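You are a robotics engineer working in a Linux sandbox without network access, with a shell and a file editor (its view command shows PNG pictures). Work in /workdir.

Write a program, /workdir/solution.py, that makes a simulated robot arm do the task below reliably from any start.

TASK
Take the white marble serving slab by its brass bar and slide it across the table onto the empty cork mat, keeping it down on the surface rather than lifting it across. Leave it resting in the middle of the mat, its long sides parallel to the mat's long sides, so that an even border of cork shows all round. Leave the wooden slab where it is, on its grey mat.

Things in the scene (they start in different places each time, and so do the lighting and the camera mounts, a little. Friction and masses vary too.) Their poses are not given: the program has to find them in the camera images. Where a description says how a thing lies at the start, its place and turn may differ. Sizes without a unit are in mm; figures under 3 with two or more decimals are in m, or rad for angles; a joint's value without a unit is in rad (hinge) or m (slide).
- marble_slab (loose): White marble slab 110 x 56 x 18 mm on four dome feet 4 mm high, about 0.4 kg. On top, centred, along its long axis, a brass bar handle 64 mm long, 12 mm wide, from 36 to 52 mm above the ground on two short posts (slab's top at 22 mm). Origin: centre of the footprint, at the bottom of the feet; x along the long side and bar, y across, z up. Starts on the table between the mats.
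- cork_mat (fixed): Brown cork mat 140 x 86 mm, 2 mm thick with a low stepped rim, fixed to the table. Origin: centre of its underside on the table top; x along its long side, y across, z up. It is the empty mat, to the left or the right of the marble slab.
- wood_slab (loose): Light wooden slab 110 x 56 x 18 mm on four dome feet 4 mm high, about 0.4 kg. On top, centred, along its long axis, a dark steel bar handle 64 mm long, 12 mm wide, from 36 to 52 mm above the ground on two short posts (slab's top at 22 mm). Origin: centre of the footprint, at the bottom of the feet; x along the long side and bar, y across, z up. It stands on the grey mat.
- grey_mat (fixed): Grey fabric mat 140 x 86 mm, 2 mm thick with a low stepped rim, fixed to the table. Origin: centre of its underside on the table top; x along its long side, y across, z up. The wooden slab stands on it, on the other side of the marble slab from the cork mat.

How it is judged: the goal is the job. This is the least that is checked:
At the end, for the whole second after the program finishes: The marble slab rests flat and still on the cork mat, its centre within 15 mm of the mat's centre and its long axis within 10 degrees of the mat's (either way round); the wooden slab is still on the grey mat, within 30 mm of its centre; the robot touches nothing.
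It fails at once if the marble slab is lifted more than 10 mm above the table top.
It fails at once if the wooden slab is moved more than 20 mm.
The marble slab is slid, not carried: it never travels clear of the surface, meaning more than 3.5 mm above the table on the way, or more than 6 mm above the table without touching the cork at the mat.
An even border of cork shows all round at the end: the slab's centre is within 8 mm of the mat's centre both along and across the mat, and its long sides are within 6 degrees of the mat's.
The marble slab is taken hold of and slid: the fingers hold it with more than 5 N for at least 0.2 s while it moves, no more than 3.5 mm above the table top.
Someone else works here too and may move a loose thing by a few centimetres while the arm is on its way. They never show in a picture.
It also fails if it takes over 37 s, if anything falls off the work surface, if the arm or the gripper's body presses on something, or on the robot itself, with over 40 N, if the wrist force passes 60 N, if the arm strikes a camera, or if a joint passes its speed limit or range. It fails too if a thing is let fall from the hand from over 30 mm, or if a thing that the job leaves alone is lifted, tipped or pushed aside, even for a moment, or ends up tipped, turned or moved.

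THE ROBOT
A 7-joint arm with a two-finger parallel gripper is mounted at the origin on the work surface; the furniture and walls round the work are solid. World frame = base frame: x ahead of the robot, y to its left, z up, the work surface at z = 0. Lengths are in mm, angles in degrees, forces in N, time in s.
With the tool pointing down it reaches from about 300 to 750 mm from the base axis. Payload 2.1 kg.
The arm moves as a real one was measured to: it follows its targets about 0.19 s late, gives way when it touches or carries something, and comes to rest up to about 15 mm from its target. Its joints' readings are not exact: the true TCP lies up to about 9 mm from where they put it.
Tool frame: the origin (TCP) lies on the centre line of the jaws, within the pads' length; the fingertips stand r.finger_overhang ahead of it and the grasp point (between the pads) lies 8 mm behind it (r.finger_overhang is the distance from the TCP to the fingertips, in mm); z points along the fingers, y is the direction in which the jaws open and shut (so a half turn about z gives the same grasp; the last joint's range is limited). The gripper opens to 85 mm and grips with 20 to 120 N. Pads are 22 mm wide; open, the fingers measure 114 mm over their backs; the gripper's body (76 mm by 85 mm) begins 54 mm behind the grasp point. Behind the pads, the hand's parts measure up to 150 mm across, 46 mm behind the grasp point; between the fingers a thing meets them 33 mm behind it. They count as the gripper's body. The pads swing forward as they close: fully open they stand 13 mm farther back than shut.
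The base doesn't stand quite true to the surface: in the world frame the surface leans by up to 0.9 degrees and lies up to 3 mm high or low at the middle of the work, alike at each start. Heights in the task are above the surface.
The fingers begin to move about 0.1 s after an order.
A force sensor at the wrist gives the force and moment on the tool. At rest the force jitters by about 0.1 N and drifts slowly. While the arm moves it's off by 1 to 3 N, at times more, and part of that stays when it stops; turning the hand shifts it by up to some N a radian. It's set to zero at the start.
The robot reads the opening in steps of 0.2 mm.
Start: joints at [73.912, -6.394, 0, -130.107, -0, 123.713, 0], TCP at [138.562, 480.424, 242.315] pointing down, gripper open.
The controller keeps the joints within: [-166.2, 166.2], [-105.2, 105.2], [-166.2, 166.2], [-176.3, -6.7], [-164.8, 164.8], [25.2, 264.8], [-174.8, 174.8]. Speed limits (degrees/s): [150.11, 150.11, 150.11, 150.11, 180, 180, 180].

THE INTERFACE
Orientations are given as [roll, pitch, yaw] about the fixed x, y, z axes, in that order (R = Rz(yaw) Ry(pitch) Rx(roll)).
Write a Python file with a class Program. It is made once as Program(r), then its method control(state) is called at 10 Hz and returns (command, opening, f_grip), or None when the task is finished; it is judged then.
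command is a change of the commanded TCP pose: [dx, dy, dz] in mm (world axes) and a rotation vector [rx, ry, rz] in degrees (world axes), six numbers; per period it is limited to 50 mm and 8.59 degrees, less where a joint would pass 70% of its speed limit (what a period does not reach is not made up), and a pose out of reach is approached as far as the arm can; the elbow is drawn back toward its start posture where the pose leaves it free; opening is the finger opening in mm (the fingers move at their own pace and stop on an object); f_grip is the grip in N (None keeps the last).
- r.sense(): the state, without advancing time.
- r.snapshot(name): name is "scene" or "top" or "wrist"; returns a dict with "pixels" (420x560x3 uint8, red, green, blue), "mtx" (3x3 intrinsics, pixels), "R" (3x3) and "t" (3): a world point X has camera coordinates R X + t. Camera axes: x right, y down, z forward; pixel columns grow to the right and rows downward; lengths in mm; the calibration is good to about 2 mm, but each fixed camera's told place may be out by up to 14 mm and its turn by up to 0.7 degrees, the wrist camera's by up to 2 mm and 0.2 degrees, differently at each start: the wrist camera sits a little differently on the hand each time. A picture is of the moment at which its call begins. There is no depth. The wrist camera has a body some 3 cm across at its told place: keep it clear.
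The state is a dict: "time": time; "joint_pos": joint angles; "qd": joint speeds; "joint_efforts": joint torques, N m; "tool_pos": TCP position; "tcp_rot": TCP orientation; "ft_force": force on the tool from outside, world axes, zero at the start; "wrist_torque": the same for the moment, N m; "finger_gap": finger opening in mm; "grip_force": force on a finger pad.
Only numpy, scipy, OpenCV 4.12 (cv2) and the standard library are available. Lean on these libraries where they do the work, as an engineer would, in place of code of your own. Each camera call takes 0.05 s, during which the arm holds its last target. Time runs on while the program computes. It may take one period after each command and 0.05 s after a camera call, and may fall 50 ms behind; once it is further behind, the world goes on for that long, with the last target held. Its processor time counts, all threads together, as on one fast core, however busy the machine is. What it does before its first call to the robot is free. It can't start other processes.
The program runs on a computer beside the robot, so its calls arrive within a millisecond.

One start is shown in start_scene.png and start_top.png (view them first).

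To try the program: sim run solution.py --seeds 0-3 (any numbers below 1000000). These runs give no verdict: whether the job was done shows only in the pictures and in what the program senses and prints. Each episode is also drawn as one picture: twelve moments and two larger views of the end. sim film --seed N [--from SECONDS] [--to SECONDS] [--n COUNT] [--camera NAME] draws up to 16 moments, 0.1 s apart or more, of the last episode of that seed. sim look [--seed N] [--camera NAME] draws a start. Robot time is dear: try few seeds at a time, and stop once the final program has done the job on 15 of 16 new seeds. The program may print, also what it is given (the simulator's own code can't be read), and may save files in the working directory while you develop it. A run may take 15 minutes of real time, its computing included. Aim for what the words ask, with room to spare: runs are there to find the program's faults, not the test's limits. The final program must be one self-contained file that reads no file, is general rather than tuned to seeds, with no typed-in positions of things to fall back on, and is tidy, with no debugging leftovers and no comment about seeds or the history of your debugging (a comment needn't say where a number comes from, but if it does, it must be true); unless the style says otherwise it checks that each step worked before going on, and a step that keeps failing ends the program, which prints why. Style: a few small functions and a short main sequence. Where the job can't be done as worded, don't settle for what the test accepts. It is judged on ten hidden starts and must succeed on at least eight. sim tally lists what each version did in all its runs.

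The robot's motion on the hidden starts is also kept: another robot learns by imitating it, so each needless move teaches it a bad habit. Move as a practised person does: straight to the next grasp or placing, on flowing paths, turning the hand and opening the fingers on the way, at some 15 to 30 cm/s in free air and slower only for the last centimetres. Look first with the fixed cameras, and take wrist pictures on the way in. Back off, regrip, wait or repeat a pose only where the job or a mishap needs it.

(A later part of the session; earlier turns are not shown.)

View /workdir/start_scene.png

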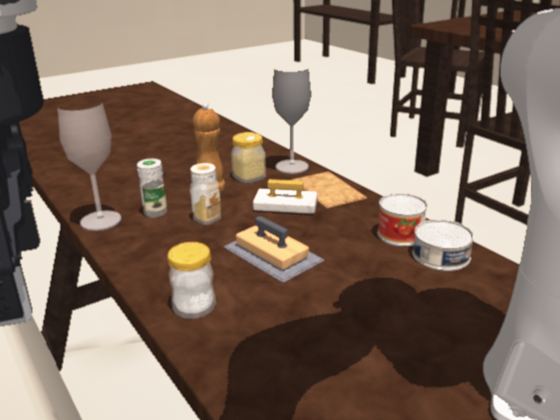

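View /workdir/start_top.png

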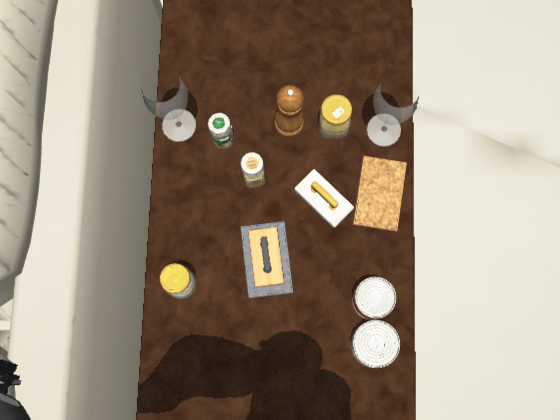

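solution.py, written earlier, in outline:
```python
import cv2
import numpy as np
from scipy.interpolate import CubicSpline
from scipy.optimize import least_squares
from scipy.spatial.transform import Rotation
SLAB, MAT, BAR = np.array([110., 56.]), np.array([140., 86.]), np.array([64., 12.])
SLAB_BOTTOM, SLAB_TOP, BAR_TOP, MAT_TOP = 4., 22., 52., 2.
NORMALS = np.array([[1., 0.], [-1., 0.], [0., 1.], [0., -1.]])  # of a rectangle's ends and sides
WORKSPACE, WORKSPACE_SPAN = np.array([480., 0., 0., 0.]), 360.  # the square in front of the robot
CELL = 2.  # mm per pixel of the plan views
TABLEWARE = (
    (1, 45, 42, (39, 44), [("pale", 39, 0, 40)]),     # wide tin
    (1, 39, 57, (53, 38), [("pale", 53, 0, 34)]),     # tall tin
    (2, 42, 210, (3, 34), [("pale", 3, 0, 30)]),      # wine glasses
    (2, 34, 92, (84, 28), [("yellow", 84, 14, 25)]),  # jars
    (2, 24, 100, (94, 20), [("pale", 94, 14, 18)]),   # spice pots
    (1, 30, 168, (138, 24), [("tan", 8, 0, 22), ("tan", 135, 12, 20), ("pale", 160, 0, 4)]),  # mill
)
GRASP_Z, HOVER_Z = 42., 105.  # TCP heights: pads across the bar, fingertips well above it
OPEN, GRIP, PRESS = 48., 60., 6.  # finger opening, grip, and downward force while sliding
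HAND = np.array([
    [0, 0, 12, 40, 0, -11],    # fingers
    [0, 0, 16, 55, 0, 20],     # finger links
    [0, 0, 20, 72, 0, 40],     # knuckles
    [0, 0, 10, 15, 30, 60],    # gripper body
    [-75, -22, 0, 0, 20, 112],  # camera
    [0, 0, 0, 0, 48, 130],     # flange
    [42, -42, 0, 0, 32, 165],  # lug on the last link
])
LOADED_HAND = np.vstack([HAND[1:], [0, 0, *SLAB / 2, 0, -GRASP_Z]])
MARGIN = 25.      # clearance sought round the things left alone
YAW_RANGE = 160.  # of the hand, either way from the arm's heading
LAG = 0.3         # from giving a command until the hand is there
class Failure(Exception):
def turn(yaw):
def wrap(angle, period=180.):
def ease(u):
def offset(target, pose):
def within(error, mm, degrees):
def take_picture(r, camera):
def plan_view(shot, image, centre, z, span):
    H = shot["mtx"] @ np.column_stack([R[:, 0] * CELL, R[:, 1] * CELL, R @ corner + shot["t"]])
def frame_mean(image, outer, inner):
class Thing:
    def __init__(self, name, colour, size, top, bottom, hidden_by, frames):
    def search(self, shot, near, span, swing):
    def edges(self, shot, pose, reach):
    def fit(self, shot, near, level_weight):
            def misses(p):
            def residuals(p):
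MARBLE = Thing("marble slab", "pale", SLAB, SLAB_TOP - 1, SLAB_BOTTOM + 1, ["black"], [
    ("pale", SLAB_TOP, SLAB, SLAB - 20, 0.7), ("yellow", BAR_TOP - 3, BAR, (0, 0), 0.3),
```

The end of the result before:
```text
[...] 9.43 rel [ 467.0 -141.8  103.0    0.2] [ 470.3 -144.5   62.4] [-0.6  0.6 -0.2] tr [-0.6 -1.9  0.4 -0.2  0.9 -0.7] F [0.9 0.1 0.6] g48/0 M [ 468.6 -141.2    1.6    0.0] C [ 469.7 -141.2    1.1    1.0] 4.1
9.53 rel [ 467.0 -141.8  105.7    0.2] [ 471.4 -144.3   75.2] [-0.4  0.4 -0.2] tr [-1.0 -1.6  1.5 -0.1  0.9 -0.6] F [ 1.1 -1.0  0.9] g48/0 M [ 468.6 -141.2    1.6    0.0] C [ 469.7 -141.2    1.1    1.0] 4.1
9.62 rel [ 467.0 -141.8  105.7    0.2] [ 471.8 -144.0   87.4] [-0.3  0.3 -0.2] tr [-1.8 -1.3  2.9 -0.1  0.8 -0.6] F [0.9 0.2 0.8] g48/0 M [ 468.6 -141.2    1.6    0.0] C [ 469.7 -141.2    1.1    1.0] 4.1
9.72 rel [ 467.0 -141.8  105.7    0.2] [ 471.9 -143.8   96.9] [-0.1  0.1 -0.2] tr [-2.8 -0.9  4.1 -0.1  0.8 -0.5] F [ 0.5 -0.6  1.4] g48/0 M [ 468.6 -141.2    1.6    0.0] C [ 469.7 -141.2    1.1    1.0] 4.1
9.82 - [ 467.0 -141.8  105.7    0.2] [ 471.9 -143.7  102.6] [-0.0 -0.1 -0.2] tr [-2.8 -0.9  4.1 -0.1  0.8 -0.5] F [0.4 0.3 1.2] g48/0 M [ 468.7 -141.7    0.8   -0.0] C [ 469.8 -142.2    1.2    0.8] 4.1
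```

```bash
cd /workdir; cat > ident.py <<'E'
import pickle,numpy as np,cv2
from scipy.optimize import least_squares
def simulate(T,C,x0,p,D):
    w,z,d=p[:3];x=x0.copy();v=np.zeros(2);out=[x.copy()];h=.005
    tt=np.ravel(np.c_[T[1:]-.1,T[1:]]);cc=np.repeat(C[:-1],2,0);cc=np.vstack([C[:1],cc[:-1]])
    ts=np.arange(T[0],T[-1]+h,h);c=np.c_[np.interp(ts-d,tt+np.arange(len(tt))*1e-6,cc[:,0]),np.interp(ts-d,tt+np.arange(len(tt))*1e-6,cc[:,1])];X=[]
    for ci in c:
        X.append(x.copy());v=v+h*(w*w*(ci-x)-2*z*w*v);n=np.linalg.norm(v);v*=max(0,1-h*w*w*D/(n+1e-9));x=x+h*v
    X=np.array(X);return np.c_[np.interp(T,ts,X[:,0]),np.interp(T,ts,X[:,1])]
for n in('475_71','493_113'):
  L=pickle.load(open(f'd/{n}.pkl','rb'))['log']
  for ph in('reach','slide'):
    l=[e for e in L if e[1]==ph][1:];T=np.array([e[0]['time'] for e in l]);C=np.array([e[2][:2]+e[3][:2] for e in l]);X=np.array([e[0]['tool_pos'][:2] for e in l])
    r=least_squares(lambda p:(simulate(T,C+p[4:],X[0],p,p[3])-X).ravel(),[12,1,.03,5,0,0],bounds=([3,.3,0,0,-20,-20],[40,4,.3,30,20,20]),diff_step=1e-3)
    print(n,ph,r.x.round(2),np.sqrt(np.mean(r.fun**2)))
from solution import *
log,shots=pickle.load(open('d/exp.pkl','rb'));o=[]
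for n,st,s in shots:
    if n!='scene':continue
    # rectify on the vertical plane of the jaws, 0.5 mm/px
    p=st['tool_pos']+[-25,12,0];ey=np.r_[turn(st['tcp_rot'][2])@[0,1],0]
    H=s['mtx']@np.c_[s['R']@(-ey*.4),s['R']@[0,0,-.4],s['R']@(p+ey*140+[0,0,240])+s['t']]
    I=cv2.warpPerspective(s['pixels'][...,::-1],H,(700,750),flags=cv2.INTER_CUBIC|16);I=(255*(I/255.)**.55).astype(np.uint8)
    for k in range(0,750,50):cv2.line(I,(0,k),(699,k),(0,160,0));cv2.line(I,(k,0),(k,749),(0,160,0));cv2.putText(I,str(240-k*2//5),(0,k+12),0,.45,(0,0,255))
    o.append(I)
cv2.imwrite('m.png',np.hstack(o))
E
python3 ident.py
```

View /workdir/m.png

View /workdir/pics/film_4_20.png

```text
475_71 reach [ 8.600e+00  6.300e-01  2.000e-02  3.000e+01  1.498e+01 -1.856e+01] 3.873124321752848
475_71 slide [39.86  4.    0.   29.65 -1.5  16.37] 1.1748359969961564
493_113 reach [  7.45   0.62   0.    30.    15.07 -18.74] 4.056496130736784
493_113 slide [ 8.83  0.51  0.08 10.6   5.61 -0.68] 1.8553743525210324
```

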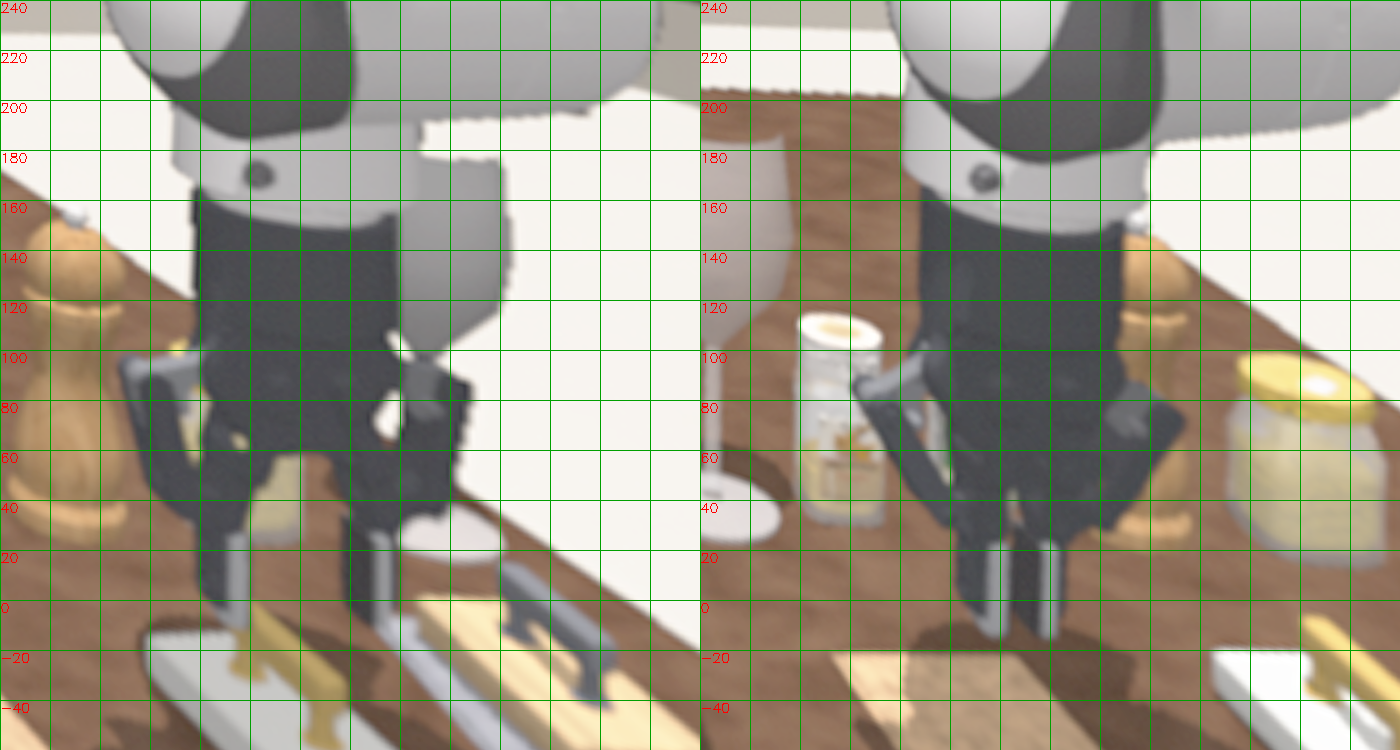

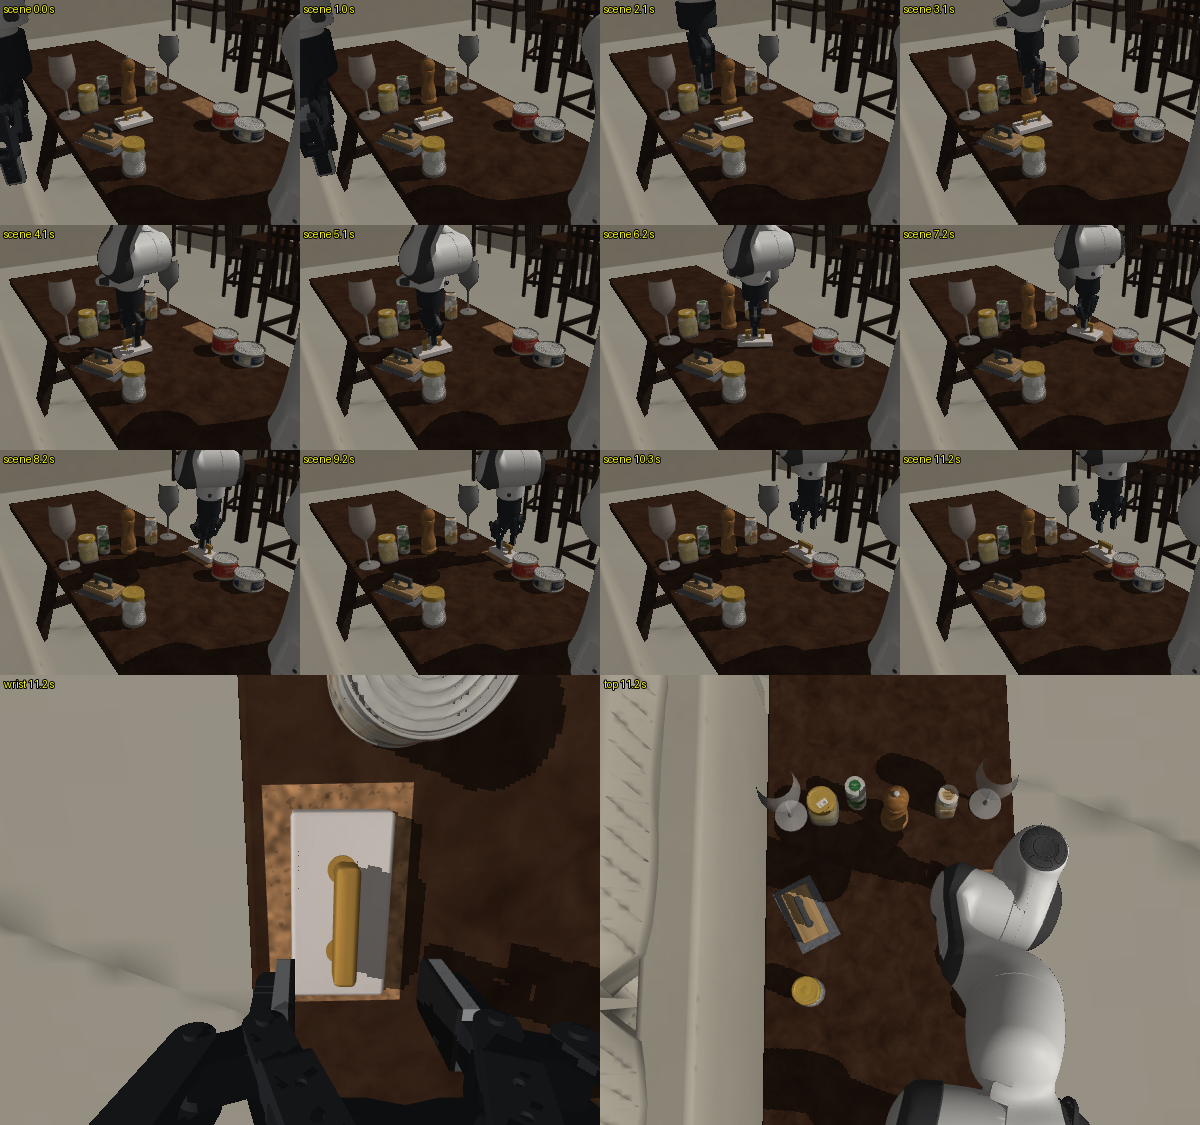

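```bash
cd /workdir; cat > tune.py <<'E'
import numpy as np,itertools
rng=np.random.default_rng(0);N=300
w=rng.uniform(8,14,(N,1));z=rng.uniform(.6,1.2,(N,1));z=w*rng.uniform(.14,.24,(N,1))/2;D=rng.uniform(5,20,(N,1));dl=rng.integers(2,8,N)
b=rng.normal(0,4,(N,2));b2=rng.normal(0,4,(N,2));G=np.c_[rng.uniform(90,260,N),np.zeros(N)];T=G[:,:1]/105+.4;jump=rng.normal(0,3,(N,2))
ease=lambda u:np.clip(u,0,1)**2*(3-2*np.clip(u,0,1));nrm=lambda v:np.linalg.norm(v,axis=1,keepdims=True)
def run(K,Df,e0,Ki,tol=2.5):
    x=np.zeros((N,2));v=x.copy();c=x.copy();tr=x.copy();H=[x.copy()]*10;done=np.full(N,9.);t=0;ref=lambda t:G*ease(t/T)+jump*ease((t-T+1.2)/.6);xp=x.copy();over=np.zeros(N);cross=np.zeros(N)
    for k in range(70):
        aim=ref(t+.1);due=ref(t-.2);err=due-x;sp=nrm(x-xp)/.1;xp=x.copy()
        ok=((t>T)&(nrm(aim-x)<tol)&(sp<12))[:,0]&(done==9);done[ok]=t-T[ok,0]
        lead=aim-due;along=lead*(lead*err).sum(1,keepdims=True)/((lead**2).sum(1,keepdims=True)+15**2)
        tr+=Ki*(err-along);g=aim-x
        cn=aim+tr+K*err+Df*g/np.hypot(nrm(g),e0)
        for j in range(10):
            H.append(c+(cn-c)*(j+1)/10);H=H[-10:];ci=np.array(H)[-dl,np.arange(N)]+b+b2*ease(t/T)
            v=v+.01*(w*w*(ci-x)-2*z*w*v);v*=np.maximum(0,1-.01*w*w*D/(nrm(v)+1e-9));x=x+.01*v
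        c=cn;t+=.1;a=done==9;over[a]=np.maximum(over,(x-G-jump)[:,0])[a];cross[a]=np.maximum(cross,abs(x-due)[:,1])[a]
    return np.mean(np.minimum(done,4)),np.percentile(done,95),np.percentile(over,95),np.percentile(cross,90)
R=[(run(*p),p) for p in itertools.product((0,.4,.8,1.2),(0,5,8,11),(3,6,12),(.1,.2,.35))]
for r,p in sorted(R)[:14]+[R[1]]:print(np.round(r,2),p)
E
python3 tune.py
```

```text
[0.28 0.37 1.03 2.67] (1.2, 11, 3, 0.35)
[0.29 0.4  1.11 2.88] (0.8, 11, 3, 0.35)
[0.3  0.4  0.96 2.74] (1.2, 8, 3, 0.35)
[0.31 0.43 1.42 3.19] (0.4, 11, 3, 0.35)
[0.31 0.78 0.47 2.76] (1.2, 11, 6, 0.35)
[0.31 0.41 1.07 2.98] (0.8, 8, 3, 0.35)
[0.31 0.72 0.55 2.82] (1.2, 8, 6, 0.35)
[0.32 0.67 0.45 3.07] (0.8, 8, 6, 0.35)
[0.32 0.74 0.39 3.  ] (0.8, 11, 6, 0.35)
[0.33 0.42 1.04 2.86] (1.2, 5, 3, 0.35)
[0.33 0.43 0.75 3.12] (0.8, 5, 6, 0.35)
[0.33 0.63 0.61 2.88] (1.2, 5, 6, 0.35)
[0.34 0.53 0.82 3.34] (0.4, 8, 6, 0.35)
[0.34 0.44 1.23 3.1 ] (0.8, 5, 3, 0.35)
[1.03 5.43 3.96 5.07] (0, 0, 3, 0.2)
```

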